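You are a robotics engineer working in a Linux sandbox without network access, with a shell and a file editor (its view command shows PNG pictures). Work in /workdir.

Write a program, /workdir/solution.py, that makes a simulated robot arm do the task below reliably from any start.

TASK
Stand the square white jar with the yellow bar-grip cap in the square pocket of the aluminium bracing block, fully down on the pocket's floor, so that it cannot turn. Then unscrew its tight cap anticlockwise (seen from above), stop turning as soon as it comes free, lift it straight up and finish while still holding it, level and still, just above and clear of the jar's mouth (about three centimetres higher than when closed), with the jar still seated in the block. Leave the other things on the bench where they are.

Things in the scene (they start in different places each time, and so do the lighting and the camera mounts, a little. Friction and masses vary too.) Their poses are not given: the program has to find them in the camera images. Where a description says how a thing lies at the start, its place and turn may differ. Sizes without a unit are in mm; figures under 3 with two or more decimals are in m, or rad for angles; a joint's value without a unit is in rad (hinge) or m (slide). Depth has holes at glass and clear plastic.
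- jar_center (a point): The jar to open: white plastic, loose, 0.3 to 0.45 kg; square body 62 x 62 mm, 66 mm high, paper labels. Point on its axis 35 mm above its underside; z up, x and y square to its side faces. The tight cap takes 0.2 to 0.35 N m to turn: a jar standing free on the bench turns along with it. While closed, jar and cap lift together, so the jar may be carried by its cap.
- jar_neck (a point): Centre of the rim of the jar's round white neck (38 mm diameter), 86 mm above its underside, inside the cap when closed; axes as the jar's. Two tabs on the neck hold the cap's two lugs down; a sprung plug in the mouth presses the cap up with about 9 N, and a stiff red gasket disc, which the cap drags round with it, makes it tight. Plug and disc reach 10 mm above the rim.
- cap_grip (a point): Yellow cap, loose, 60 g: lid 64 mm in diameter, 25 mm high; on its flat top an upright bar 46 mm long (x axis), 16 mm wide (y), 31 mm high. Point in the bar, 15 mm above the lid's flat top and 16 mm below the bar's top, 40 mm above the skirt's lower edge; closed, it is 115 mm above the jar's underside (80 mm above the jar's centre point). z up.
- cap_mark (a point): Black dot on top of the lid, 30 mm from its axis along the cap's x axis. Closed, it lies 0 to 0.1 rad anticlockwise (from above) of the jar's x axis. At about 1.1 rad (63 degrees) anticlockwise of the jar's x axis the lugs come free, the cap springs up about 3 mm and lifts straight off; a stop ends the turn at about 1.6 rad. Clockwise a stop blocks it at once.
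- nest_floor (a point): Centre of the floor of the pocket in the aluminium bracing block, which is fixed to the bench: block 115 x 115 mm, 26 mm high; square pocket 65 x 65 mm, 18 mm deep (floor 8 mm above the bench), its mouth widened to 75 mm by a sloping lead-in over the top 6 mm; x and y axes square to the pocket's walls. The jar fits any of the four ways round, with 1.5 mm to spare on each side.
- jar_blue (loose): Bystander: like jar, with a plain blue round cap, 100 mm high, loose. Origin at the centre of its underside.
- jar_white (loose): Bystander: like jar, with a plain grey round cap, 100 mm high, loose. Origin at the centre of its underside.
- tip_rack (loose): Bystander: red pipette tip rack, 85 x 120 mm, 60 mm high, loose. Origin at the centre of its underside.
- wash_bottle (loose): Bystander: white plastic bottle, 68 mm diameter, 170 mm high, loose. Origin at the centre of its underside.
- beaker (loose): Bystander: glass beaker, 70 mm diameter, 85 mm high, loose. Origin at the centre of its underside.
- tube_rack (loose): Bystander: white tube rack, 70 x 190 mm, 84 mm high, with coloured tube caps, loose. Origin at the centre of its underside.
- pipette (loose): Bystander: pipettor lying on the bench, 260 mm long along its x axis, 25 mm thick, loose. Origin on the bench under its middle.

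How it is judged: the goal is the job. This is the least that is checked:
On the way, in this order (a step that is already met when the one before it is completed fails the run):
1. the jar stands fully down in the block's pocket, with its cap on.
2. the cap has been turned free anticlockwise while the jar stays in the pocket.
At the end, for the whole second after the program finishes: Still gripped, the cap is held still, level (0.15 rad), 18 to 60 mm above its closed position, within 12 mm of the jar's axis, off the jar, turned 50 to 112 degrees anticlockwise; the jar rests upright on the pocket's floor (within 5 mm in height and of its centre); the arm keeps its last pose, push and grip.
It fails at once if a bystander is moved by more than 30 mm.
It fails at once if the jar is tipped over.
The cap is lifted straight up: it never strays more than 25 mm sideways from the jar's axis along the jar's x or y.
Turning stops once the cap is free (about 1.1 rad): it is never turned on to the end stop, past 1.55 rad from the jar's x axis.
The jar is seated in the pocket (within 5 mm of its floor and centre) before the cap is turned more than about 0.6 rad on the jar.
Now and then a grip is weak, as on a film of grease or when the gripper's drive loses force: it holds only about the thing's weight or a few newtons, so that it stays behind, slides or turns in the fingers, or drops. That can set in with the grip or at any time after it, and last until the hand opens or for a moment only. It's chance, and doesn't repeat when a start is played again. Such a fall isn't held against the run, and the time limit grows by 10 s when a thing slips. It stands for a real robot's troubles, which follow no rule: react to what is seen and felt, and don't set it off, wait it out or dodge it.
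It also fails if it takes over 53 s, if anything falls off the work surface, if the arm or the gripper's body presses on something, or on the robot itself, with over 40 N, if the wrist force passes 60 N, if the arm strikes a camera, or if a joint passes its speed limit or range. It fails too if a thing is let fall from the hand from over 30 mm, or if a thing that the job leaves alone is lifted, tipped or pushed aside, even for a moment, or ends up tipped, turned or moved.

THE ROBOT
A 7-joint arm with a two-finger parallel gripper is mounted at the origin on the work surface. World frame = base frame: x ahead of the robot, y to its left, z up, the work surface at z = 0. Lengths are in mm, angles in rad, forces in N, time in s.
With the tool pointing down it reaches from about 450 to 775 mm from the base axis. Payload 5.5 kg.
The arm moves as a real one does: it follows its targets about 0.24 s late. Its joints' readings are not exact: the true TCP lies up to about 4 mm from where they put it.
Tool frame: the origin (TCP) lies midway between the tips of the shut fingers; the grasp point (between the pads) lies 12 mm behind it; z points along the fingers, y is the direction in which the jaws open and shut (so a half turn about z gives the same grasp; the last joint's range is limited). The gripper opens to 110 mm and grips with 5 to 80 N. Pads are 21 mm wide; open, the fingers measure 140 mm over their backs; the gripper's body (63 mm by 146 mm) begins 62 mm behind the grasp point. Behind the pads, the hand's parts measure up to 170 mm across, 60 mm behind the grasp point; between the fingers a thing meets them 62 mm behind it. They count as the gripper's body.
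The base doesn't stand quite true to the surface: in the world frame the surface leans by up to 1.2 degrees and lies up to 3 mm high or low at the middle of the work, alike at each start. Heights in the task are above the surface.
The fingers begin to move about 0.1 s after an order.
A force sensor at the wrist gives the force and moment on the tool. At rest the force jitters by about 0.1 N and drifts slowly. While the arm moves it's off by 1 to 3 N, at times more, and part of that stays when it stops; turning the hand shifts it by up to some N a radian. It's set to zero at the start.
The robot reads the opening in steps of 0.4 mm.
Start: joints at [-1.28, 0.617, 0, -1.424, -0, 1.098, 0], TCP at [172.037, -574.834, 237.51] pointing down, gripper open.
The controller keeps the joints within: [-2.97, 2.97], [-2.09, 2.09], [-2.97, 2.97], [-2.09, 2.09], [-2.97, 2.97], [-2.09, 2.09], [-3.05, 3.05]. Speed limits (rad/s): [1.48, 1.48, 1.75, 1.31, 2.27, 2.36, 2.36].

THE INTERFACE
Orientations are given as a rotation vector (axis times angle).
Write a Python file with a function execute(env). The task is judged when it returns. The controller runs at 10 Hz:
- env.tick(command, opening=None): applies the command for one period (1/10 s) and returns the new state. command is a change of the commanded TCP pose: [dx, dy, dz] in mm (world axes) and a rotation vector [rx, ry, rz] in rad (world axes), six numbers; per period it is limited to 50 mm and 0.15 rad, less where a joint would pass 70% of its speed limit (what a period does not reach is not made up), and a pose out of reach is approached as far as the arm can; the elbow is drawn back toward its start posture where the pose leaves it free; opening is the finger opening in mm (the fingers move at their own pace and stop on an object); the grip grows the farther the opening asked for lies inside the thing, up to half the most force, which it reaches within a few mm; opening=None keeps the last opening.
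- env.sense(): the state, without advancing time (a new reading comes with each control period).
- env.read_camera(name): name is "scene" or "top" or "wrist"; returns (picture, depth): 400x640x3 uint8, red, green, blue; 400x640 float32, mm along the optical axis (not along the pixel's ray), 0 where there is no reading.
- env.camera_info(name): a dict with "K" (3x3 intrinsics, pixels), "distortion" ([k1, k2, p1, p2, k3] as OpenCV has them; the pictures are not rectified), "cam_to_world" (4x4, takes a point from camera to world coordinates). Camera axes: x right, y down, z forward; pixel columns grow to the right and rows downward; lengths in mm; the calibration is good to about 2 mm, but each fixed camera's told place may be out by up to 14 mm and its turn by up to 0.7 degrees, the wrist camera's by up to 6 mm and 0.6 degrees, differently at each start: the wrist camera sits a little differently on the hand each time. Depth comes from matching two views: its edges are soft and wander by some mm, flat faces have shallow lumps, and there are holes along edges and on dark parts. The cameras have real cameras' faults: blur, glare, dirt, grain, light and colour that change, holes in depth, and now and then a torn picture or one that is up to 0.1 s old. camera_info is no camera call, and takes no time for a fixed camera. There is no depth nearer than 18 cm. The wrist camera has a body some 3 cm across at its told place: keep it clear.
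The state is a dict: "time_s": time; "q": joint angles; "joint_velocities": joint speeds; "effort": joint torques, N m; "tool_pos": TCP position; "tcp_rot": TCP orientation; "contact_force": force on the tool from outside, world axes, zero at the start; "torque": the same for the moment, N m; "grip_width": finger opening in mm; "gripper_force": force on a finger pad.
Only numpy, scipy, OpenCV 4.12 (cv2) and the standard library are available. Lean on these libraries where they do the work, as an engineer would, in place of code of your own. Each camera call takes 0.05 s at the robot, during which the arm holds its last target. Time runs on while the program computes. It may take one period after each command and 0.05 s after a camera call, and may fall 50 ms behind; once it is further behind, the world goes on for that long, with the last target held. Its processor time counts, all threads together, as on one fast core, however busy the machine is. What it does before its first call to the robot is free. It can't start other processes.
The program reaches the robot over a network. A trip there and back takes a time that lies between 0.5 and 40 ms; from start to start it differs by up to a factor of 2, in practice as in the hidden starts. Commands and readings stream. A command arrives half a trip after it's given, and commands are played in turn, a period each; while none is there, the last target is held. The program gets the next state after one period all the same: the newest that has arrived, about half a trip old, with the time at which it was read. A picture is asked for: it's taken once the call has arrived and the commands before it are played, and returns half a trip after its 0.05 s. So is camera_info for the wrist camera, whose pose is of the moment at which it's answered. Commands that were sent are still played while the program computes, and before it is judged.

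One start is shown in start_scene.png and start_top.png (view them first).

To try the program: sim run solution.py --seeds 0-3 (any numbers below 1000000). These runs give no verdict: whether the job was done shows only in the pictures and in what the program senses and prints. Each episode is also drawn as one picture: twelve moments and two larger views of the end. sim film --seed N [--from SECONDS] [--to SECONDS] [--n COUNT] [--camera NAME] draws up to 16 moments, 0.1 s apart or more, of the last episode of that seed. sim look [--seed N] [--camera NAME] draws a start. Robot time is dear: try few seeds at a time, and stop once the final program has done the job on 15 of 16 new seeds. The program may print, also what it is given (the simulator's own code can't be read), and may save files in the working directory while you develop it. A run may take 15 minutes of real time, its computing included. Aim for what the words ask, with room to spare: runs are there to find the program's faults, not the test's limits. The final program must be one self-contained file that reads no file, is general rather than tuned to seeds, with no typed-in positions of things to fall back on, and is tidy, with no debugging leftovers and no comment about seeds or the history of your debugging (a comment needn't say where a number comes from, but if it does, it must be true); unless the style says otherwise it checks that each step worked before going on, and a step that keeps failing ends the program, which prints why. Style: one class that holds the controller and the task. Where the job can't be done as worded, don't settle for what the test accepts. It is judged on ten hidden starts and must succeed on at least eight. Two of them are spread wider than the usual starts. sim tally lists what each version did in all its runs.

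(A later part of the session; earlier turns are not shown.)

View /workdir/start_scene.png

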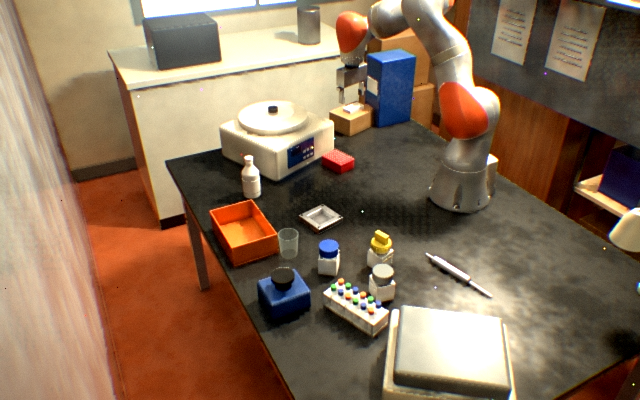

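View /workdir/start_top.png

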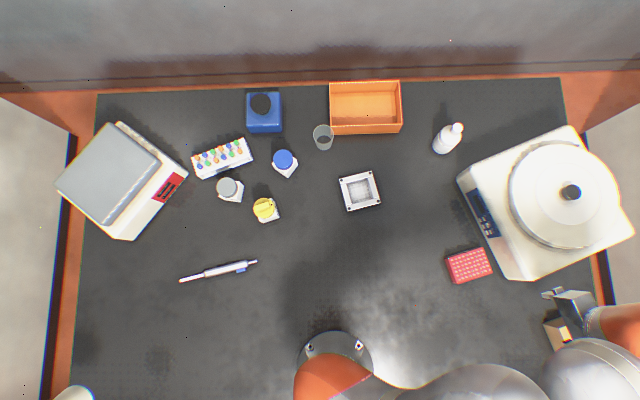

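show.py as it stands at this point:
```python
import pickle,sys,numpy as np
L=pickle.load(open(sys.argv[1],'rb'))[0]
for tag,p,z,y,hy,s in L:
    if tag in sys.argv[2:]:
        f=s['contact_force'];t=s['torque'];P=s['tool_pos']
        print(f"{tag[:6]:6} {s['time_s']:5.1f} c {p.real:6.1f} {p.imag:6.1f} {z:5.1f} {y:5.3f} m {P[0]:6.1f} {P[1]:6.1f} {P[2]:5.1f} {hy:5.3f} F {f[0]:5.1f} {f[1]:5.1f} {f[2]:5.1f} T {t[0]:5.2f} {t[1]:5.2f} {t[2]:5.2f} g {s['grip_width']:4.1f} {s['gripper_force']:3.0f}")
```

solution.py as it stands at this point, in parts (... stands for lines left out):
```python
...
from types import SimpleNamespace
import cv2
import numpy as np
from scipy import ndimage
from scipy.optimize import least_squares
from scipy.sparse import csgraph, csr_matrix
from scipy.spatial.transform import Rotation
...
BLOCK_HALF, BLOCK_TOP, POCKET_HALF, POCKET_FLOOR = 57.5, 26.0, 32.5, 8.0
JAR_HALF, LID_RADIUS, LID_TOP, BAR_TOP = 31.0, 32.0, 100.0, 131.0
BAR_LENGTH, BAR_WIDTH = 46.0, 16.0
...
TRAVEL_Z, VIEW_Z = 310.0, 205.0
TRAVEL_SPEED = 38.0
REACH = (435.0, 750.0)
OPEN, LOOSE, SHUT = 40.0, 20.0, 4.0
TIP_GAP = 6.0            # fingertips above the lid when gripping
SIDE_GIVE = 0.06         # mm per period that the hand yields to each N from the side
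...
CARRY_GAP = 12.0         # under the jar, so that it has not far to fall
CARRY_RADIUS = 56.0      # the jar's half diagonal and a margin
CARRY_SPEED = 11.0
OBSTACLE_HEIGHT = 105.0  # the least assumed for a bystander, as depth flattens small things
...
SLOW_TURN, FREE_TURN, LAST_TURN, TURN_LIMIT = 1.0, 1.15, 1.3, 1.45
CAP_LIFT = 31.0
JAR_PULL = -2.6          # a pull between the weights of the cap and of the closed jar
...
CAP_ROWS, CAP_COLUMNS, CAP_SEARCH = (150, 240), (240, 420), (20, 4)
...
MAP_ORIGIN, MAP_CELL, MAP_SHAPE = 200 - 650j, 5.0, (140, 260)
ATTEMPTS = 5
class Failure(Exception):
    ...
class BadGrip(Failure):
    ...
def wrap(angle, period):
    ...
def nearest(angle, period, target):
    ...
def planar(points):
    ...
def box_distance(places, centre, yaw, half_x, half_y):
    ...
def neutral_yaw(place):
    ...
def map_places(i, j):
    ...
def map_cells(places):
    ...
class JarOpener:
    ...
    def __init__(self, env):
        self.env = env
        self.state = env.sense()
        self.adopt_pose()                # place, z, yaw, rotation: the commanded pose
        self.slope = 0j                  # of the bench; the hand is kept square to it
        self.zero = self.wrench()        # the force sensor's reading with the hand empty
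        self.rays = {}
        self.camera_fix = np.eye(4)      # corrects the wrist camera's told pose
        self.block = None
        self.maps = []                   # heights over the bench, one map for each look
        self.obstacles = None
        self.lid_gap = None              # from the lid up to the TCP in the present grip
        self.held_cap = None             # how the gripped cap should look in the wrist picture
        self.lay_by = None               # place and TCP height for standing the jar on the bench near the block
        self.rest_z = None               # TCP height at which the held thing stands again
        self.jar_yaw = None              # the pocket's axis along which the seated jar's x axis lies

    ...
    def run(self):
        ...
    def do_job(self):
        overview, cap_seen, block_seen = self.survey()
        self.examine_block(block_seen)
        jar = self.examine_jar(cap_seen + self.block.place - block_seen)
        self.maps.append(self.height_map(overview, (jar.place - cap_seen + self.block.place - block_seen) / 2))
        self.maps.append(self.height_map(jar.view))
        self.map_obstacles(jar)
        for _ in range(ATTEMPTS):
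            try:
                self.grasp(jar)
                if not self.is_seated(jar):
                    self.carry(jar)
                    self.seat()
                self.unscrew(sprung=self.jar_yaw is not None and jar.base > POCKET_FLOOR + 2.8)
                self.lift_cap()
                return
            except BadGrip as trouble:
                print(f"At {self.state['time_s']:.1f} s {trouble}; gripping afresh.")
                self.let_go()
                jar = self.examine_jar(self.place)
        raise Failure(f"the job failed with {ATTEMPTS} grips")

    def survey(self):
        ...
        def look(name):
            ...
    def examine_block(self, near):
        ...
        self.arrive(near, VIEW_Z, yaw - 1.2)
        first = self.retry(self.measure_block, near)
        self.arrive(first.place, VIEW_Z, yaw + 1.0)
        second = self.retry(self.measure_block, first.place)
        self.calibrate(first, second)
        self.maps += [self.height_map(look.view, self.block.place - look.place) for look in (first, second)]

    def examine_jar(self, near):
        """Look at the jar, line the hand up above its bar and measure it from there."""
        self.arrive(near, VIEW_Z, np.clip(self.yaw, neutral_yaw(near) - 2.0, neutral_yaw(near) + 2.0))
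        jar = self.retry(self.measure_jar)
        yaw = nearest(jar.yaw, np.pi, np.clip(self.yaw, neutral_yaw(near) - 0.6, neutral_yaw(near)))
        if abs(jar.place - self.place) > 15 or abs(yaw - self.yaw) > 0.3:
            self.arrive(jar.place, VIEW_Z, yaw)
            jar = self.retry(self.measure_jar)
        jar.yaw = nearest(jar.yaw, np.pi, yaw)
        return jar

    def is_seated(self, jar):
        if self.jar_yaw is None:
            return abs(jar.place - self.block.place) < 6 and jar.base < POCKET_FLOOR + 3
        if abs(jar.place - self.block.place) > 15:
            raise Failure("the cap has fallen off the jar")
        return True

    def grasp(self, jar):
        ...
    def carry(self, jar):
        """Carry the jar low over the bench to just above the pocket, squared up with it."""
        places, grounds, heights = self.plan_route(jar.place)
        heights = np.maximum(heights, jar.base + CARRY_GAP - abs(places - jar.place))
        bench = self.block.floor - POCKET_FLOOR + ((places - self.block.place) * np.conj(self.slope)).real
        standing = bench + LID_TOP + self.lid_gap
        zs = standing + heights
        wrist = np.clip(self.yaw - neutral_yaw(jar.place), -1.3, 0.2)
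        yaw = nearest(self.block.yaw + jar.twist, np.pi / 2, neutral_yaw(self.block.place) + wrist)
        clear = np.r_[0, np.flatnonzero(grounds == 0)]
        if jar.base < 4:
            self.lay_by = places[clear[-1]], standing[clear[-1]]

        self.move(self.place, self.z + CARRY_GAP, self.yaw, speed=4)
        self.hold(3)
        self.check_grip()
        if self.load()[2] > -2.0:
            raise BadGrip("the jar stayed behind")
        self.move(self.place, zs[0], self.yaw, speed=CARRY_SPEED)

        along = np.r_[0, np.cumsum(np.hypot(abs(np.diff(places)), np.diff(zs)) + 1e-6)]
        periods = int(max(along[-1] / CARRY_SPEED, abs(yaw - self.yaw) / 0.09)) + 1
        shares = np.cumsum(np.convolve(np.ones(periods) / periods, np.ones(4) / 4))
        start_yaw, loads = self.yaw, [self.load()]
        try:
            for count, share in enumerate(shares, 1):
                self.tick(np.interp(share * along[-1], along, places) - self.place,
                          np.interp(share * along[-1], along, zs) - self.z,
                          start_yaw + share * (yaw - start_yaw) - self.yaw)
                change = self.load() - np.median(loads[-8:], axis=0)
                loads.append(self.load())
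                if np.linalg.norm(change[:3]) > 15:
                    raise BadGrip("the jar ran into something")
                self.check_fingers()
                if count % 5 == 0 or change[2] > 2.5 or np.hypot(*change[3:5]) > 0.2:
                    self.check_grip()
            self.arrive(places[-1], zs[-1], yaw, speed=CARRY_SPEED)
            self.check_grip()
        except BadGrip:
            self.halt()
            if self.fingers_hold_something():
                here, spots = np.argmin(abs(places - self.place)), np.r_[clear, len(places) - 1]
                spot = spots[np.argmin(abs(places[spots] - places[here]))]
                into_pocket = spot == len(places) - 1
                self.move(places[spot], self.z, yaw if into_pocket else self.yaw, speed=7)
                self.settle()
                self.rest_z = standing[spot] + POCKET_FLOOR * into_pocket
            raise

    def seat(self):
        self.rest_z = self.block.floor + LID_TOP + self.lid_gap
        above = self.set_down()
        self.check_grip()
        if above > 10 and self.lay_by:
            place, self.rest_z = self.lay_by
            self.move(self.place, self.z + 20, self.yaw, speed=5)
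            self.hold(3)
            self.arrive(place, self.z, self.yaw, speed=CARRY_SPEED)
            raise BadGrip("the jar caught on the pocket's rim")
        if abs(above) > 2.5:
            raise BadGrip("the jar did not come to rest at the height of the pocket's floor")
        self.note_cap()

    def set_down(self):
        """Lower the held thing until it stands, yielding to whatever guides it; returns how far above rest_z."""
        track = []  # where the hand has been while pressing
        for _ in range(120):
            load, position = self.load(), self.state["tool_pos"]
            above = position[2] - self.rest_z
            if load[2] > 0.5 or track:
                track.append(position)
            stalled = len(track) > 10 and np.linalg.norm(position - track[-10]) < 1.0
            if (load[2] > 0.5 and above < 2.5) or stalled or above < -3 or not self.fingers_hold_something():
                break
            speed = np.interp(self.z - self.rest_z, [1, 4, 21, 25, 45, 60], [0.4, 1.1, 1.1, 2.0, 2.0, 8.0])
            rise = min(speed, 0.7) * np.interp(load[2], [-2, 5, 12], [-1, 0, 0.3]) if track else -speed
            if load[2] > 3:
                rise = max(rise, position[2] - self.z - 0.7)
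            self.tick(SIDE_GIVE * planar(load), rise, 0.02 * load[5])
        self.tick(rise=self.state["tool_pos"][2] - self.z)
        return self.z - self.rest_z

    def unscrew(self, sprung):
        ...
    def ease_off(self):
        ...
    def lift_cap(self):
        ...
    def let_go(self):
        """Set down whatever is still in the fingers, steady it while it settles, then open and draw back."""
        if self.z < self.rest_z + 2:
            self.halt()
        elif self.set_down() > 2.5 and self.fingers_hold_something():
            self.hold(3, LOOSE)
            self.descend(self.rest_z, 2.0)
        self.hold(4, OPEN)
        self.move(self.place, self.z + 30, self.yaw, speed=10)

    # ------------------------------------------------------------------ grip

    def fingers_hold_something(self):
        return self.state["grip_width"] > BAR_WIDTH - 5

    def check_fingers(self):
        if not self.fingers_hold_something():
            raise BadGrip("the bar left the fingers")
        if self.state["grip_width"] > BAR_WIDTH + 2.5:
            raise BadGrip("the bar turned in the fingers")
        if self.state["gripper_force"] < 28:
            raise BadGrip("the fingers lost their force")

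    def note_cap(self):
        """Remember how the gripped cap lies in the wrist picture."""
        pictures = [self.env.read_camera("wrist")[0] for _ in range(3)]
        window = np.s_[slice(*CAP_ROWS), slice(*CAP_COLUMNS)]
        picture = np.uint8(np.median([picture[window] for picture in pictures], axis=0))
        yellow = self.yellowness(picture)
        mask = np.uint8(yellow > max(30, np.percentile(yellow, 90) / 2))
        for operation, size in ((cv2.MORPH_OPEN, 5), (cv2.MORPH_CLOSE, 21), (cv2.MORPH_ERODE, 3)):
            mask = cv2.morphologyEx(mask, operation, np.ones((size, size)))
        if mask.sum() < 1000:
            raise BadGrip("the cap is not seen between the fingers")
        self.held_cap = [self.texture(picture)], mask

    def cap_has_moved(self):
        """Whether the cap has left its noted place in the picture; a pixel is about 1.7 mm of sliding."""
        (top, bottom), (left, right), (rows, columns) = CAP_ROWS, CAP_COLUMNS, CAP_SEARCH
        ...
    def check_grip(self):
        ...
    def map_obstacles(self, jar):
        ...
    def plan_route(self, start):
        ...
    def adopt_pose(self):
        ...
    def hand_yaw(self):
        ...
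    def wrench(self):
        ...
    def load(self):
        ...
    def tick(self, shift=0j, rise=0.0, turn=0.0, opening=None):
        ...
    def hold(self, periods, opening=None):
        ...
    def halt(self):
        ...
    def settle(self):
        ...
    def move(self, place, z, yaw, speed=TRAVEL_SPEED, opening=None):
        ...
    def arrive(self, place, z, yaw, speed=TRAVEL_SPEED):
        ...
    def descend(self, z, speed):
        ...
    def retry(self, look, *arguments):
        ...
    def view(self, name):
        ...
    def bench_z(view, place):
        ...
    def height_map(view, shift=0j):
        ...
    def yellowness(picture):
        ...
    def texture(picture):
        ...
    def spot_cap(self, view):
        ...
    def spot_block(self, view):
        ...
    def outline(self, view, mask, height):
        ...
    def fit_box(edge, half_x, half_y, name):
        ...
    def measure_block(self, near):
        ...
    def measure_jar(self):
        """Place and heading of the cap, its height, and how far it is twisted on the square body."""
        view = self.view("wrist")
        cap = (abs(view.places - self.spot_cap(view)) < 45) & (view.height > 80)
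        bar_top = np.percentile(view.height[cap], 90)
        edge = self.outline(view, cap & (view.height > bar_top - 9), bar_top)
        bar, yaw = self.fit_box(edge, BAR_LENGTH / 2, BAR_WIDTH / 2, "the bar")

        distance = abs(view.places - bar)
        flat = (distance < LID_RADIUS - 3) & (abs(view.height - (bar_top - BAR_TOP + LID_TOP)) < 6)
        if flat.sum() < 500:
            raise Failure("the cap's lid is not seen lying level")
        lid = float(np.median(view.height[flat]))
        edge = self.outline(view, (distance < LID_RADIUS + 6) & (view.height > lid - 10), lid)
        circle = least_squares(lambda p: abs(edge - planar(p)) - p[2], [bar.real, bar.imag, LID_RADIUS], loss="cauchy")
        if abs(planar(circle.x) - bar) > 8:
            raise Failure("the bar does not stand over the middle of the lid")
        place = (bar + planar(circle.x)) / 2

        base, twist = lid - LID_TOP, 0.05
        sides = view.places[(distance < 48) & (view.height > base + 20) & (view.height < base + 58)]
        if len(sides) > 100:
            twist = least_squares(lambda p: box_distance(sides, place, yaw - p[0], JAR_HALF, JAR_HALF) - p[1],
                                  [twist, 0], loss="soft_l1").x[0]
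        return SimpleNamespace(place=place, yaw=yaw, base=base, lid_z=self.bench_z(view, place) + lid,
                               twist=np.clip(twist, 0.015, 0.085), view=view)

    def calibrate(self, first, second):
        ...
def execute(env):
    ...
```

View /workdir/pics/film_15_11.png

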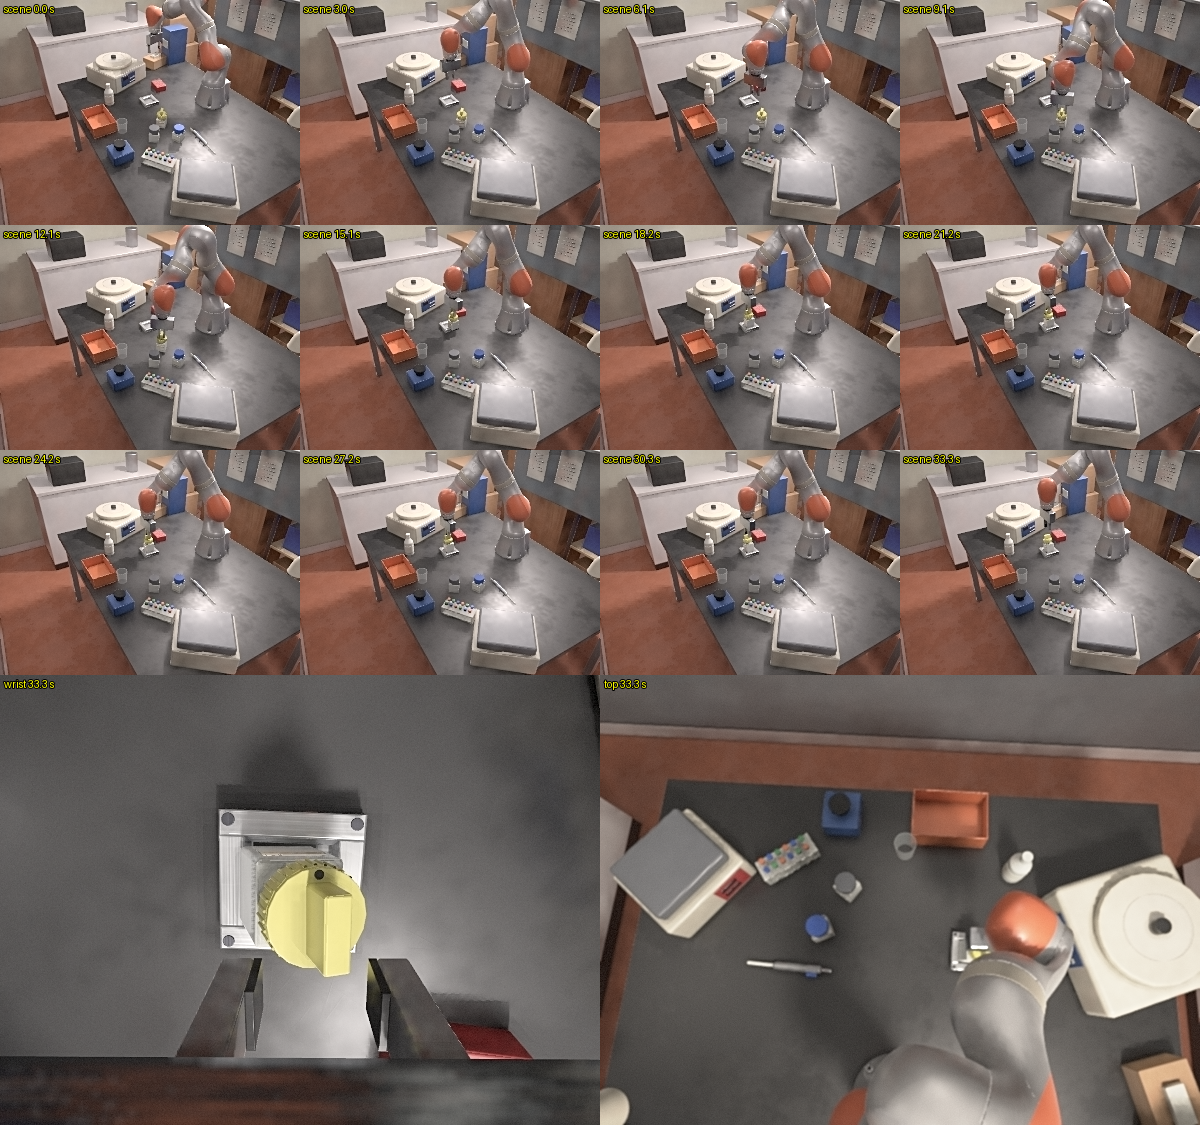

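```bash
cd /workdir; cat > ed.py <<'E'
s=open('solution.py').read()
def rep(a,b):
    global s
    assert s.count(a)==1,(s.count(a),a);s=s.replace(a,b)
def between(a,b,new):
    global s
    i=s.index(a);j=s.index(b,i);s=s[:i]+new+s[j:]
rep("        self.lay_by = None               # place and TCP height for standing the jar on the bench near the block\n",
    "        self.lay_bys = []                # places along the route where the jar can stand on bare bench\n")
between("    def examine_jar(","    def is_seated(",'''    def examine_jar(self, near, wanted_yaw):
        """Look at the jar, line the hand up above its bar and measure it from there."""
        self.arrive(near, VIEW_Z, self.yaw)
        jar = self.retry(self.measure_jar)
        yaw = nearest(jar.yaw, np.pi, wanted_yaw)
        if abs(jar.place - self.place) > 15 or abs(yaw - self.yaw) > 0.3:
            self.arrive(jar.place, VIEW_Z, yaw)
            jar = self.retry(self.measure_jar)
        jar.yaw = nearest(jar.yaw, np.pi, yaw)
        return jar

''')
rep("self.examine_jar(cap_seen + self.block.place - block_seen)","self.examine_jar(cap_seen + self.block.place - block_seen, neutral_yaw(cap_seen) - 0.1)")
rep("self.examine_jar(self.place)","self.examine_jar(self.place, self.yaw)")
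between("        bench = self.block.floor","        wrist = ","""        zs = self.standing_z(places) + heights
        self.lay_bys += list(places[grounds == 0]) + ([jar.place] if jar.base < 4 else [])
""")
between("        clear = np.r_[0","\n        self.move(self.place, self.z + CARRY_GAP","")
between("            self.halt()\n            if self.fingers_hold_something():\n                here","    def set_down(",'''            self.halt()
            self.find_lay_by()
            raise

    def standing_z(self, places):
        """Height of the TCP with the gripped jar standing on the bench."""
        bench = self.block.floor - POCKET_FLOOR + ((places - self.block.place) * np.conj(self.slope)).real
        return bench + LID_TOP + self.lid_gap

    def find_lay_by(self):
        """Bring a badly held jar over bare bench: let go on the block's edge or rim, it would topple."""
        place = min(self.lay_bys, key=lambda spot: abs(spot - self.place))
        if abs(place - self.place) > 8:
            self.hold(2)
            if self.fingers_hold_something() and self.load()[2] > JAR_PULL:  # it rests on something
                self.hold(3, LOOSE)
                self.hold(3, SHUT)
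            self.move(self.place, self.z + BLOCK_TOP, self.yaw, speed=7)
            self.hold(3)
            if not self.fingers_hold_something() or self.load()[2] > JAR_PULL:
                self.rest_z = self.z
                return
            self.arrive(place, self.z, self.yaw, speed=CARRY_SPEED)
        self.rest_z = self.standing_z(self.place)

    def seat(self):
        self.rest_z = self.block.floor + LID_TOP + self.lid_gap
        above = self.set_down()
        if above > 10 and self.fingers_hold_something():
            self.find_lay_by()
            raise BadGrip("the jar did not enter the pocket")
        self.check_grip()
        if abs(above) > 2.5:
            raise BadGrip("the jar did not come to rest at the height of the pocket's floor")
        self.note_cap()

''')
rep("        for _ in range(120):\n","        while True:\n")
rep("stalled = len(track) > 10 and np.linalg.norm(position - track[-10]) < 1.0","stalled = len(track) > 45 or (len(track) > 10 and track[-10] - position[2] < 0.6)")
rep("track.append(position)","track.append(position[2])")
rep("track = []  # where the hand has been while pressing","track = []  # the hand's heights since the first touch")
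rep("        while True:\n            load, position","        for _ in range(150):\n            load, position")
rep("if abs(planar(circle.x) - bar) > 8:","if abs(planar(circle.x) - bar) > 14:")
open('solution.py','w').write(s)
E
python3 ed.py
t(){ (cat solution.py dbg.py inj.py; echo "PLAN=$2"; echo "$3") > run.py; sim run run.py --seeds $1; }
t 11 "[('carry',lambda s:abs(s.place-s.block.place)<35,17.5,2),('unscrew',lambda s:s.cnt['unscrew']==14,24,3)]"
t 13 "[('seat',lambda s:s.cnt['seat']==4,17.5,2),('lift_cap',lambda s:s.cnt['lift_cap']==11,19,3)]"
```

```text
seed 11: ran (47.85 s)
  peaks (forces smoothed over 0.04 s; joint_speed as a share of its limit): {'wrist_N': 11.05, 'joint_speed': 0.54}
  printed:
    examine_block 0.0-5.2 431.6-213.3j fix [-1.1 -3.2 -1.2] slope 0.0090+0.0062j
    grasp 8.0-10.9 496.5+80.1j base 0.9 twist 0.028 gap 6.0 F [-0.2  0.1  0.7]
      INJECT carry 15.2
    carry 10.9-18.6 maxh 38 Fz -3.9
    At 18.6 s the fingers lost their force; gripping afresh.
    grasp 25.4-28.3 430.7-104.6j base 0.9 twist 0.048 gap 6.0 F [-0.6 -0.9  1.6]
    carry 28.3-31.6 maxh 38 Fz -3.8
    seat 31.6-34.5 off -0.1+0.2j dz 1.0 maxF [2.8 1.2 8.4]
      INJECT unscrew 36.1
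    unscrew 34.5-36.3 turn 0.671 off -0.1-0.3j Fz -0.2 maxF [2.6 2.2 6.1 0.6 0.5 0.4] minFz -1.4 maxturn 0.671
    At 36.3 s the bar turned in the fingers; gripping afresh.
    grasp 38.2-41.1 431.7-213.2j base 8.9 twist 0.085 gap 6.0 F [ 0.1 -1.   0.7]
    unscrew 41.1-45.2 turn 1.188 off -0.4-0.2j Fz -0.7 maxF [1.5 1.8 6.8 0.2 0.3 0.4] minFz -3.7 maxturn 1.217
    lift_cap 45.2-46.5 Fz -0.7 min -1.0 shift 3 minscore 58 last (0, 95)
    Done: the jar stands in the block and its cap is held above it.
    /workdir/data/r43162.pkl
seed 11 drawn, picture: /workdir/pics/film_17_11.png
1 run
seed 13: ran (37.0 s)
  peaks (forces smoothed over 0.04 s; joint_speed as a share of its limit): {'wrist_N': 42.28, 'joint_speed': 0.56}
  printed:
    examine_block 0.0-5.2 411.5-233.8j fix [-3.1  0.3  0.3] slope 0.0092+0.0062j
    grasp 7.2-10.1 461.7+162.4j base 0.6 twist 0.031 gap 6.0 F [-0.1  0.1  0.6]
    carry 10.1-16.6 maxh 38 Fz -4.4
      INJECT seat 17.0
    seat 16.6-17.5 off -0.0+0.1j dz 21.9 maxF [ 1.7  3.5 26.3]
    At 17.5 s the bar left the fingers; gripping afresh.
    grasp 19.2-22.0 413.1-236.6j base 8.7 twist 0.019 gap 6.0 F [ 0.  -0.1  1.6]
    unscrew 22.0-26.9 turn 1.191 off -0.1-0.3j Fz -0.7 maxF [3.5 4.5 7.4 1.  0.8 0.4] minFz -3.6 maxturn 1.206
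      INJECT lift_cap 27.9
    lift_cap 26.9-28.2 Fz -0.2 min -0.9 shift 1 minscore 43 last (1, 43)
    At 28.2 s the bar turned in the fingers; gripping afresh.
    grasp 30.1-32.9 414.6-229.9j base 11.7 twist 0.015 gap 6.0 F [0.  0.2 2.4]
    unscrew 32.9-34.3 turn 1.178 off 3.0+4.0j Fz -0.6 maxF [0.5 0.6 2.3 0.1 0.  0. ] minFz -1.3 maxturn 1.178
    lift_cap 34.3-35.6 Fz -0.7 min -0.9 shift 1 minscore 43 last (0, 95)
    Done: the jar stands in the block and its cap is held above it.
    /workdir/data/r41146.pkl
seed 13 drawn, picture: /workdir/pics/film_18_13.png
1 run
```

```bash
cd /workdir; python3 show.py data/r41146.pkl seat let_go lift_cap| cut -c1-140|sed -n 1,50p;  python3 show.py data/r43162.pkl let_go examine_jar | sed -n 22,70p | cut -c1-90
```

View /workdir/pics/film_18_13.png

```text
seat    16.8 c  411.5 -233.8 144.8 3.120 m  411.3 -233.7 146.7 3.120 F  -0.0   0.2  -4.3 T -0.01 -0.01  0.01 g 15.8  40
seat    16.9 c  411.4 -233.8 142.8 3.120 m  411.4 -233.8 146.3 3.120 F   0.1   0.3  -4.3 T -0.01 -0.01  0.01 g 15.8  40
seat    17.0 c  411.5 -233.8 140.8 3.121 m  411.4 -233.7 145.1 3.120 F   0.4   0.1  -4.3 T -0.00 -0.00 -0.00 g 15.8  40
seat    17.1 c  411.5 -233.8 139.0 3.120 m  411.3 -233.7 143.5 3.120 F  -0.3   0.6  -4.3 T -0.01 -0.01  0.01 g 15.8  40
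seat    17.2 c  411.5 -233.7 137.7 3.121 m  411.4 -233.8 141.8 3.120 F  -0.5  -0.8  -0.6 T -0.09  0.00 -0.00 g 17.3   0
seat    17.3 c  411.4 -233.8 136.6 3.121 m  411.5 -233.8 140.1 3.120 F   0.0   0.4   0.1 T -0.00 -0.00  0.01 g 17.3   0
seat    17.4 c  411.4 -233.7 135.5 3.121 m  411.5 -233.7 138.7 3.121 F  -0.5   1.4   9.3 T  0.10  0.07  0.01 g  9.0   5
seat    17.5 c  411.4 -233.7 138.7 3.121 m  411.7 -233.8 137.6 3.121 F  -1.7   3.5  26.3 T  0.63  0.29  0.01 g  4.9  29
let_go  17.6 c  411.4 -233.7 137.6 3.121 m  411.8 -233.8 137.6 3.121 F  -2.3   4.1  27.6 T  0.70  0.46  0.00 g  4.9  30
let_go  17.7 c  411.4 -233.7 137.6 3.121 m  411.8 -233.8 138.0 3.121 F  -1.5   2.7  18.3 T  0.47  0.27  0.00 g  4.5  22
let_go  17.8 c  411.4 -233.7 137.6 3.121 m  411.8 -233.7 138.2 3.121 F  -2.4   5.5  27.9 T  0.77  0.43 -0.03 g 21.4  13
let_go  17.9 c  411.4 -233.7 137.6 3.121 m  412.1 -234.0 138.5 3.121 F  -4.3   4.1  41.8 T  0.02  0.79 -0.07 g 37.6  19
let_go  18.0 c  411.4 -233.7 137.6 3.121 m  412.1 -234.1 138.6 3.121 F  -4.3   3.9  42.1 T -0.09  0.81 -0.08 g 39.9  19
let_go  18.1 c  411.4 -233.7 147.6 3.121 m  412.1 -234.1 138.6 3.121 F  -4.3   3.8  41.2 T -0.10  0.79 -0.08 g 39.9  19
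let_go  18.2 c  411.4 -233.7 157.6 3.121 m  411.7 -233.9 140.2 3.121 F  -1.3   1.1   6.8 T  0.14  0.27 -0.03 g 39.9   3
let_go  18.3 c  411.4 -233.7 167.6 3.121 m  411.4 -233.7 145.5 3.121 F   0.4  -0.0  -0.9 T -0.00  0.00  0.00 g 39.9   0
lift_c  27.0 c  411.3 -234.1 130.1 4.280 m  411.3 -234.1 126.3 4.280 F   0.4  -0.2  -0.9 T -0.02  0.00 -0.01 g 15.8  40
lift_c  27.1 c  411.3 -234.1 132.6 4.280 m  411.3 -234.1 127.4 4.280 F   0.3   0.0  -0.6 T -0.00  0.01 -0.01 g 15.8  40
lift_c  27.2 c  411.3 -234.1 135.1 4.280 m  411.3 -234.1 129.2 4.280 F   0.1   0.4  -0.7 T -0.01  0.00 -0.01 g 15.8  40
lift_c  27.3 c  411.3 -234.1 137.7 4.280 m  411.3 -234.1 131.4 4.280 F   0.7  -0.3  -0.9 T -0.01  0.00 -0.01 g 15.8  40
lift_c  27.4 c  411.3 -234.1 140.2 4.280 m  411.3 -234.1 133.8 4.280 F   0.3   0.1  -0.8 T -0.01  0.01 -0.01 g 15.8  40
lift_c  27.5 c  411.3 -234.1 142.7 4.280 m  411.3 -234.1 136.3 4.280 F   0.6  -0.3  -0.7 T -0.00  0.00 -0.01 g 15.8  40
lift_c  27.6 c  411.3 -234.1 145.3 4.280 m  411.3 -234.1 138.8 4.280 F   0.2  -0.6  -0.8 T -0.00  0.00 -0.01 g 15.8  40
lift_c  27.7 c  411.3 -234.1 147.8 4.280 m  411.3 -234.1 141.3 4.280 F   0.6  -0.5  -0.9 T -0.01  0.01 -0.01 g 15.8  40
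lift_c  27.8 c  411.3 -234.1 147.8 4.280 m  411.3 -234.1 143.9 4.280 F   0.2  -0.3  -0.9 T -0.01  0.01 -0.01 g 15.8  40
lift_c  27.9 c  411.3 -234.1 147.8 4.280 m  411.3 -234.1 145.9 4.280 F   0.6   0.0  -0.7 T -0.01  0.00 -0.01 g 15.8  40
lift_c  28.0 c  411.3 -234.1 147.8 4.280 m  411.3 -234.1 146.9 4.280 F   0.3  -0.1  -0.5 T -0.00  0.00 -0.01 g 15.8  40
lift_c  28.1 c  411.3 -234.1 147.8 4.280 m  411.3 -234.1 147.4 4.280 F   0.4  -0.1  -0.4 T -0.01  0.00 -0.01 g 18.4   0
lift_c  28.2 c  411.3 -234.1 147.8 4.280 m  411.3 -234.1 147.6 4.280 F   0.2  -0.3  -0.2 T -0.01 -0.00 -0.01 g 18.8   0
let_go  28.3 c  411.4 -234.2 145.8 4.280 m  411.3 -234.1 147.7 4.280 F   0.2  -0.2   0.1 T -0.01  0.00 -0.01 g 19.2   0
let_go  28.4 c  411.4 -234.2 143.8 4.279 m  411.4 -234.2 147.4 4.280 F   0.3  -0.2  -0.1 T -0.01  0.00  0.00 g  8.3   0
let_go  28.5 c  411.4 -234.2 147.4 4.279 m  411.4 -234.2 146.2 4.280 F  -0.2  -0.5   2.4 T -0.11  0.16 -0.02 g  4.5   1
let_go  28.6 c  411.4 -234.2 147.4 4.279 m  411.3 -234.2 145.8 4.280 F  -0.7  -0.7   3.6 T -0.15  0.23 -0.01 g  4.1   2
let_go  28.7 c  411.4 -234.2 147.4 4.279 m  411.4 -234.2 146.4 4.279 F   0.3  -0.2  -0.1 T -0.00  0.01 -0.01 g 21.1   0
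let_go  28.8 c  411.4 -234.2 147.4 4.279 m  411.4 -234.2 146.9 4.279 F   0.4  -0.3  -0.2 T -0.00  0.00 -0.01 g 37.6   0
let_go  28.9 c  411.4 -234.2 147.4 4.279 m  411.4 -234.2 147.2 4.279 F   0.3  -0.3  -0.1 T -0.01  0.01 -0.02 g 39.9   0
let_go  29.0 c  411.4 -234.2 157.4 4.279 m  411.4 -234.2 147.3 4.279 F   0.4  -0.2  -0.6 T -0.01 -0.00 -0.02 g 39.9   0
let_go  29.1 c  411.4 -234.2 167.4 4.279 m  411.3 -234.1 149.4 4.279 F   0.3  -0.6  -1.1 T -0.00  0.01 -0.01 g 39.9   0
let_go  29.2 c  411.4 -234.2 177.4 4.279 m  411.3 -234.2 155.2 4.279 F   0.6   0.1  -0.5 T -0.01  0.01 -0.01 g 39.9   0
lift_c  34.4 c  414.4 -229.8 132.3 4.267 m  414.4 -229.8 128.8 4.267 F  -0.4  -0.1  -0.9 T -0.00  0.00  0.01 g 15.8  40
lift_c  34.5 c  414.4 -229.8 134.5 4.267 m  414.4 -229.8 129.9 4.267 F  -0.5   0.0  -0.9 T -0.00  0.00  0.01 g 15.8  40
lift_c  34.6 c  414.4 -229.8 136.7 4.267 m  414.4 -229.8 131.5 4.267 F  -0.2  -0.1  -0.9 T -0.01  0.01  0.01 g 15.8  40
lift_c  34.7 c  414.4 -229.8 138.9 4.267 m  414.4 -229.8 133.5 4.267 F  -0.5   0.4  -0.7 T -0.01  0.00  0.01 g 15.8  40
lift_c  34.8 c  414.4 -229.8 141.2 4.267 m  414.4 -229.8 135.6 4.267 F  -0.2   0.1  -0.8 T -0.00  0.00  0.01 g 15.8  40
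lift_c  34.9 c  414.4 -229.8 143.4 4.267 m  414.4 -229.8 137.8 4.267 F  -0.1  -0.1  -0.4 T -0.01  0.00  0.01 g 15.8  40
lift_c  35.0 c  414.4 -229.8 145.6 4.267 m  414.4 -229.8 139.9 4.267 F   0.0   0.1  -0.4 T -0.01  0.00  0.01 g 15.8  40
lift_c  35.1 c  414.4 -229.8 147.8 4.267 m  414.4 -229.8 142.1 4.267 F  -0.0   0.1  -0.3 T -0.01  0.01  0.01 g 15.8  40
lift_c  35.2 c  414.4 -229.8 147.8 4.267 m  414.4 -229.8 144.3 4.267 F  -0.5  -0.0  -0.8 T -0.00  0.00  0.01 g 15.8  40
lift_c  35.3 c  414.4 -229.8 147.8 4.267 m  414.4 -229.8 146.1 4.267 F  -0.2  -0.2  -0.4 T -0.00  0.00  0.01 g 15.8  40
lift_c  35.4 c  414.4 -229.8 147.8 4.267 m  414.4 -229.8 147.1 4.267 F  -0.1  -0.1  -0.6 T -0.00 -0.00  0.00 g 15.8  40
examin   7.6 c  496.1   79.2 205.0 3.984 m  495.8   78.9 205.0 3.950 F  -0.1   0.1  -0.2 T
examin   7.7 c  496.1   79.2 205.0 3.984 m  496.0   79.1 205.0 3.969 F   0.0   0.4   0.5 T
examin   7.8 c  496.1   79.2 205.0 3.984 m  496.1   79.2 205.0 3.978 F   0.3   0.1   0.2 T
examin   7.9 c  496.1   79.2 205.0 3.984 m  496.1   79.2 205.0 3.981 F   0.1  -0.0  -0.1 T
examin   8.0 c  496.1   79.2 205.0 3.984 m  496.1   79.2 205.0 3.983 F   0.2   0.0   0.1 T
let_go  18.7 c  430.0 -105.0 159.3 3.206 m  429.9 -105.0 167.2 3.206 F  -0.1  -0.1  -3.7 T
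let_go  18.8 c  430.0 -105.0 153.1 3.206 m  430.0 -105.0 165.6 3.206 F  -0.0  -0.3  -3.2 T
let_go  18.9 c  430.0 -105.0 149.4 3.206 m  430.0 -105.0 161.3 3.206 F   0.4   0.0  -3.3 T
let_go  19.0 c  430.0 -105.0 147.2 3.206 m  430.0 -105.0 156.4 3.206 F  -0.5   0.1  -4.2 T
let_go  19.1 c  430.0 -105.0 145.2 3.206 m  429.9 -105.0 152.3 3.206 F  -0.8   0.1  -3.9 T
let_go  19.2 c  430.0 -105.0 143.2 3.206 m  429.9 -105.0 149.1 3.206 F   0.2   0.4  -3.7 T
let_go  19.3 c  430.0 -105.0 141.2 3.206 m  429.9 -105.0 146.6 3.206 F   0.4  -0.1  -3.6 T
let_go  19.4 c  430.0 -105.0 139.2 3.206 m  429.9 -105.0 144.4 3.206 F  -0.4   0.1  -4.0 T
let_go  19.5 c  430.0 -105.0 137.2 3.206 m  429.9 -105.0 142.3 3.206 F  -0.4  -0.2  -4.2 T
let_go  19.6 c  429.9 -105.0 135.2 3.205 m  429.9 -105.0 140.2 3.206 F  -0.0  -0.3  -3.5 T
let_go  19.7 c  429.9 -105.0 133.2 3.205 m  429.9 -105.0 138.2 3.206 F  -0.2  -0.2  -4.0 T
let_go  19.8 c  429.9 -105.0 131.2 3.205 m  429.9 -105.0 136.2 3.206 F   0.3  -0.2  -4.2 T
let_go  19.9 c  430.0 -105.1 129.2 3.205 m  429.9 -105.0 134.2 3.205 F   0.1  -0.5  -3.8 T
let_go  20.0 c  430.0 -105.1 127.2 3.205 m  429.9 -105.0 132.2 3.205 F   0.0  -0.0  -3.9 T
let_go  20.1 c  430.0 -105.1 125.5 3.205 m  429.9 -105.0 130.2 3.205 F   0.2  -0.1  -4.3 T
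let_go  20.2 c  430.0 -105.1 124.3 3.205 m  429.9 -105.1 128.3 3.205 F   0.1  -0.1  -3.6 T
let_go  20.3 c  430.0 -105.1 123.2 3.205 m  429.9 -105.1 126.6 3.205 F  -0.0  -0.2  -4.0 T
let_go  20.4 c  430.0 -105.1 122.1 3.205 m  429.9 -105.1 125.1 3.205 F   0.2  -0.5  -3.9 T
let_go  20.5 c  430.0 -105.1 121.0 3.205 m  429.9 -105.1 123.8 3.205 F  -0.1  -0.1  -4.0 T
let_go  20.6 c  430.0 -105.1 119.9 3.205 m  429.9 -105.1 122.7 3.205 F  -0.2  -0.4  -3.9 T
let_go  20.7 c  430.0 -105.2 118.8 3.205 m  429.9 -105.1 121.5 3.205 F  -0.3  -0.0  -4.1 T
let_go  20.8 c  430.0 -105.2 117.7 3.205 m  429.9 -105.1 120.4 3.205 F  -0.2  -0.1  -3.8 T
let_go  20.9 c  429.9 -105.2 116.6 3.205 m  429.9 -105.2 119.3 3.205 F  -0.2  -0.3  -3.9 T
let_go  21.0 c  429.9 -105.2 115.5 3.205 m  429.9 -105.2 118.2 3.205 F  -0.2  -0.1  -3.8 T
let_go  21.1 c  429.9 -105.2 114.4 3.205 m  429.9 -105.2 117.1 3.205 F  -0.2   0.1  -3.8 T
let_go  21.2 c  429.9 -105.2 113.3 3.204 m  429.8 -105.2 116.0 3.205 F   0.2   0.2  -3.4 T
let_go  21.3 c  429.9 -105.2 112.2 3.204 m  430.0 -105.1 115.1 3.205 F  -0.9   3.1   8.9 T
let_go  21.4 c  429.9 -105.0 114.4 3.204 m  430.0 -105.1 114.0 3.205 F  -1.2   3.4  10.4 T
let_go  21.5 c  429.8 -104.8 114.6 3.204 m  430.0 -105.0 113.6 3.204 F  -1.4   3.0  10.4 T
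let_go  21.6 c  429.7 -104.6 114.7 3.204 m  429.9 -104.9 114.0 3.204 F  -1.5   2.2   9.9 T
let_go  21.7 c  429.6 -104.5 114.9 3.205 m  429.9 -104.9 114.4 3.204 F  -1.5   0.5   9.2 T
let_go  21.8 c  429.5 -104.5 115.0 3.204 m  429.9 -104.8 114.7 3.204 F  -1.3  -1.4   8.9 T
let_go  21.9 c  429.4 -104.5 115.1 3.204 m  429.9 -104.8 114.9 3.204 F  -0.6  -2.1   8.5 T
let_go  22.0 c  429.4 -104.7 115.2 3.204 m  429.8 -104.8 115.1 3.204 F  -0.1  -2.6   8.4 T
let_go  22.1 c  429.4 -104.8 115.3 3.204 m  429.8 -104.8 115.2 3.204 F   0.3  -2.2   8.2 T
let_go  22.2 c  429.4 -105.0 115.4 3.204 m  429.8 -104.8 115.4 3.204 F   1.0  -1.6   8.0 T
let_go  22.3 c  429.5 -105.0 115.5 3.204 m  429.8 -104.9 115.5 3.204 F   1.0  -0.6   7.8 T
let_go  22.4 c  429.5 -105.0 115.5 3.204 m  429.8 -105.0 115.6 3.204 F   1.2   0.5   7.7 T
let_go  22.5 c  429.5 -105.0 115.5 3.204 m  429.8 -105.0 115.6 3.204 F   1.3   1.5   6.8 T
let_go  22.6 c  429.5 -105.0 115.5 3.204 m  429.5 -105.0 115.5 3.204 F  -0.3  -0.1  -0.2 T
let_go  22.7 c  429.5 -105.0 115.5 3.204 m  429.5 -105.1 115.5 3.204 F  -0.2  -0.1  -0.1 T
let_go  22.8 c  429.5 -105.0 113.5 3.204 m  429.5 -105.1 115.5 3.204 F   0.0   0.0   0.0 T
let_go  22.9 c  429.5 -105.0 111.5 3.204 m  429.5 -105.1 115.1 3.204 F  -0.1  -0.1   0.0 T
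let_go  23.0 c  429.5 -105.0 109.5 3.204 m  429.5 -105.0 113.9 3.204 F  -0.2  -0.0   0.4 T
```

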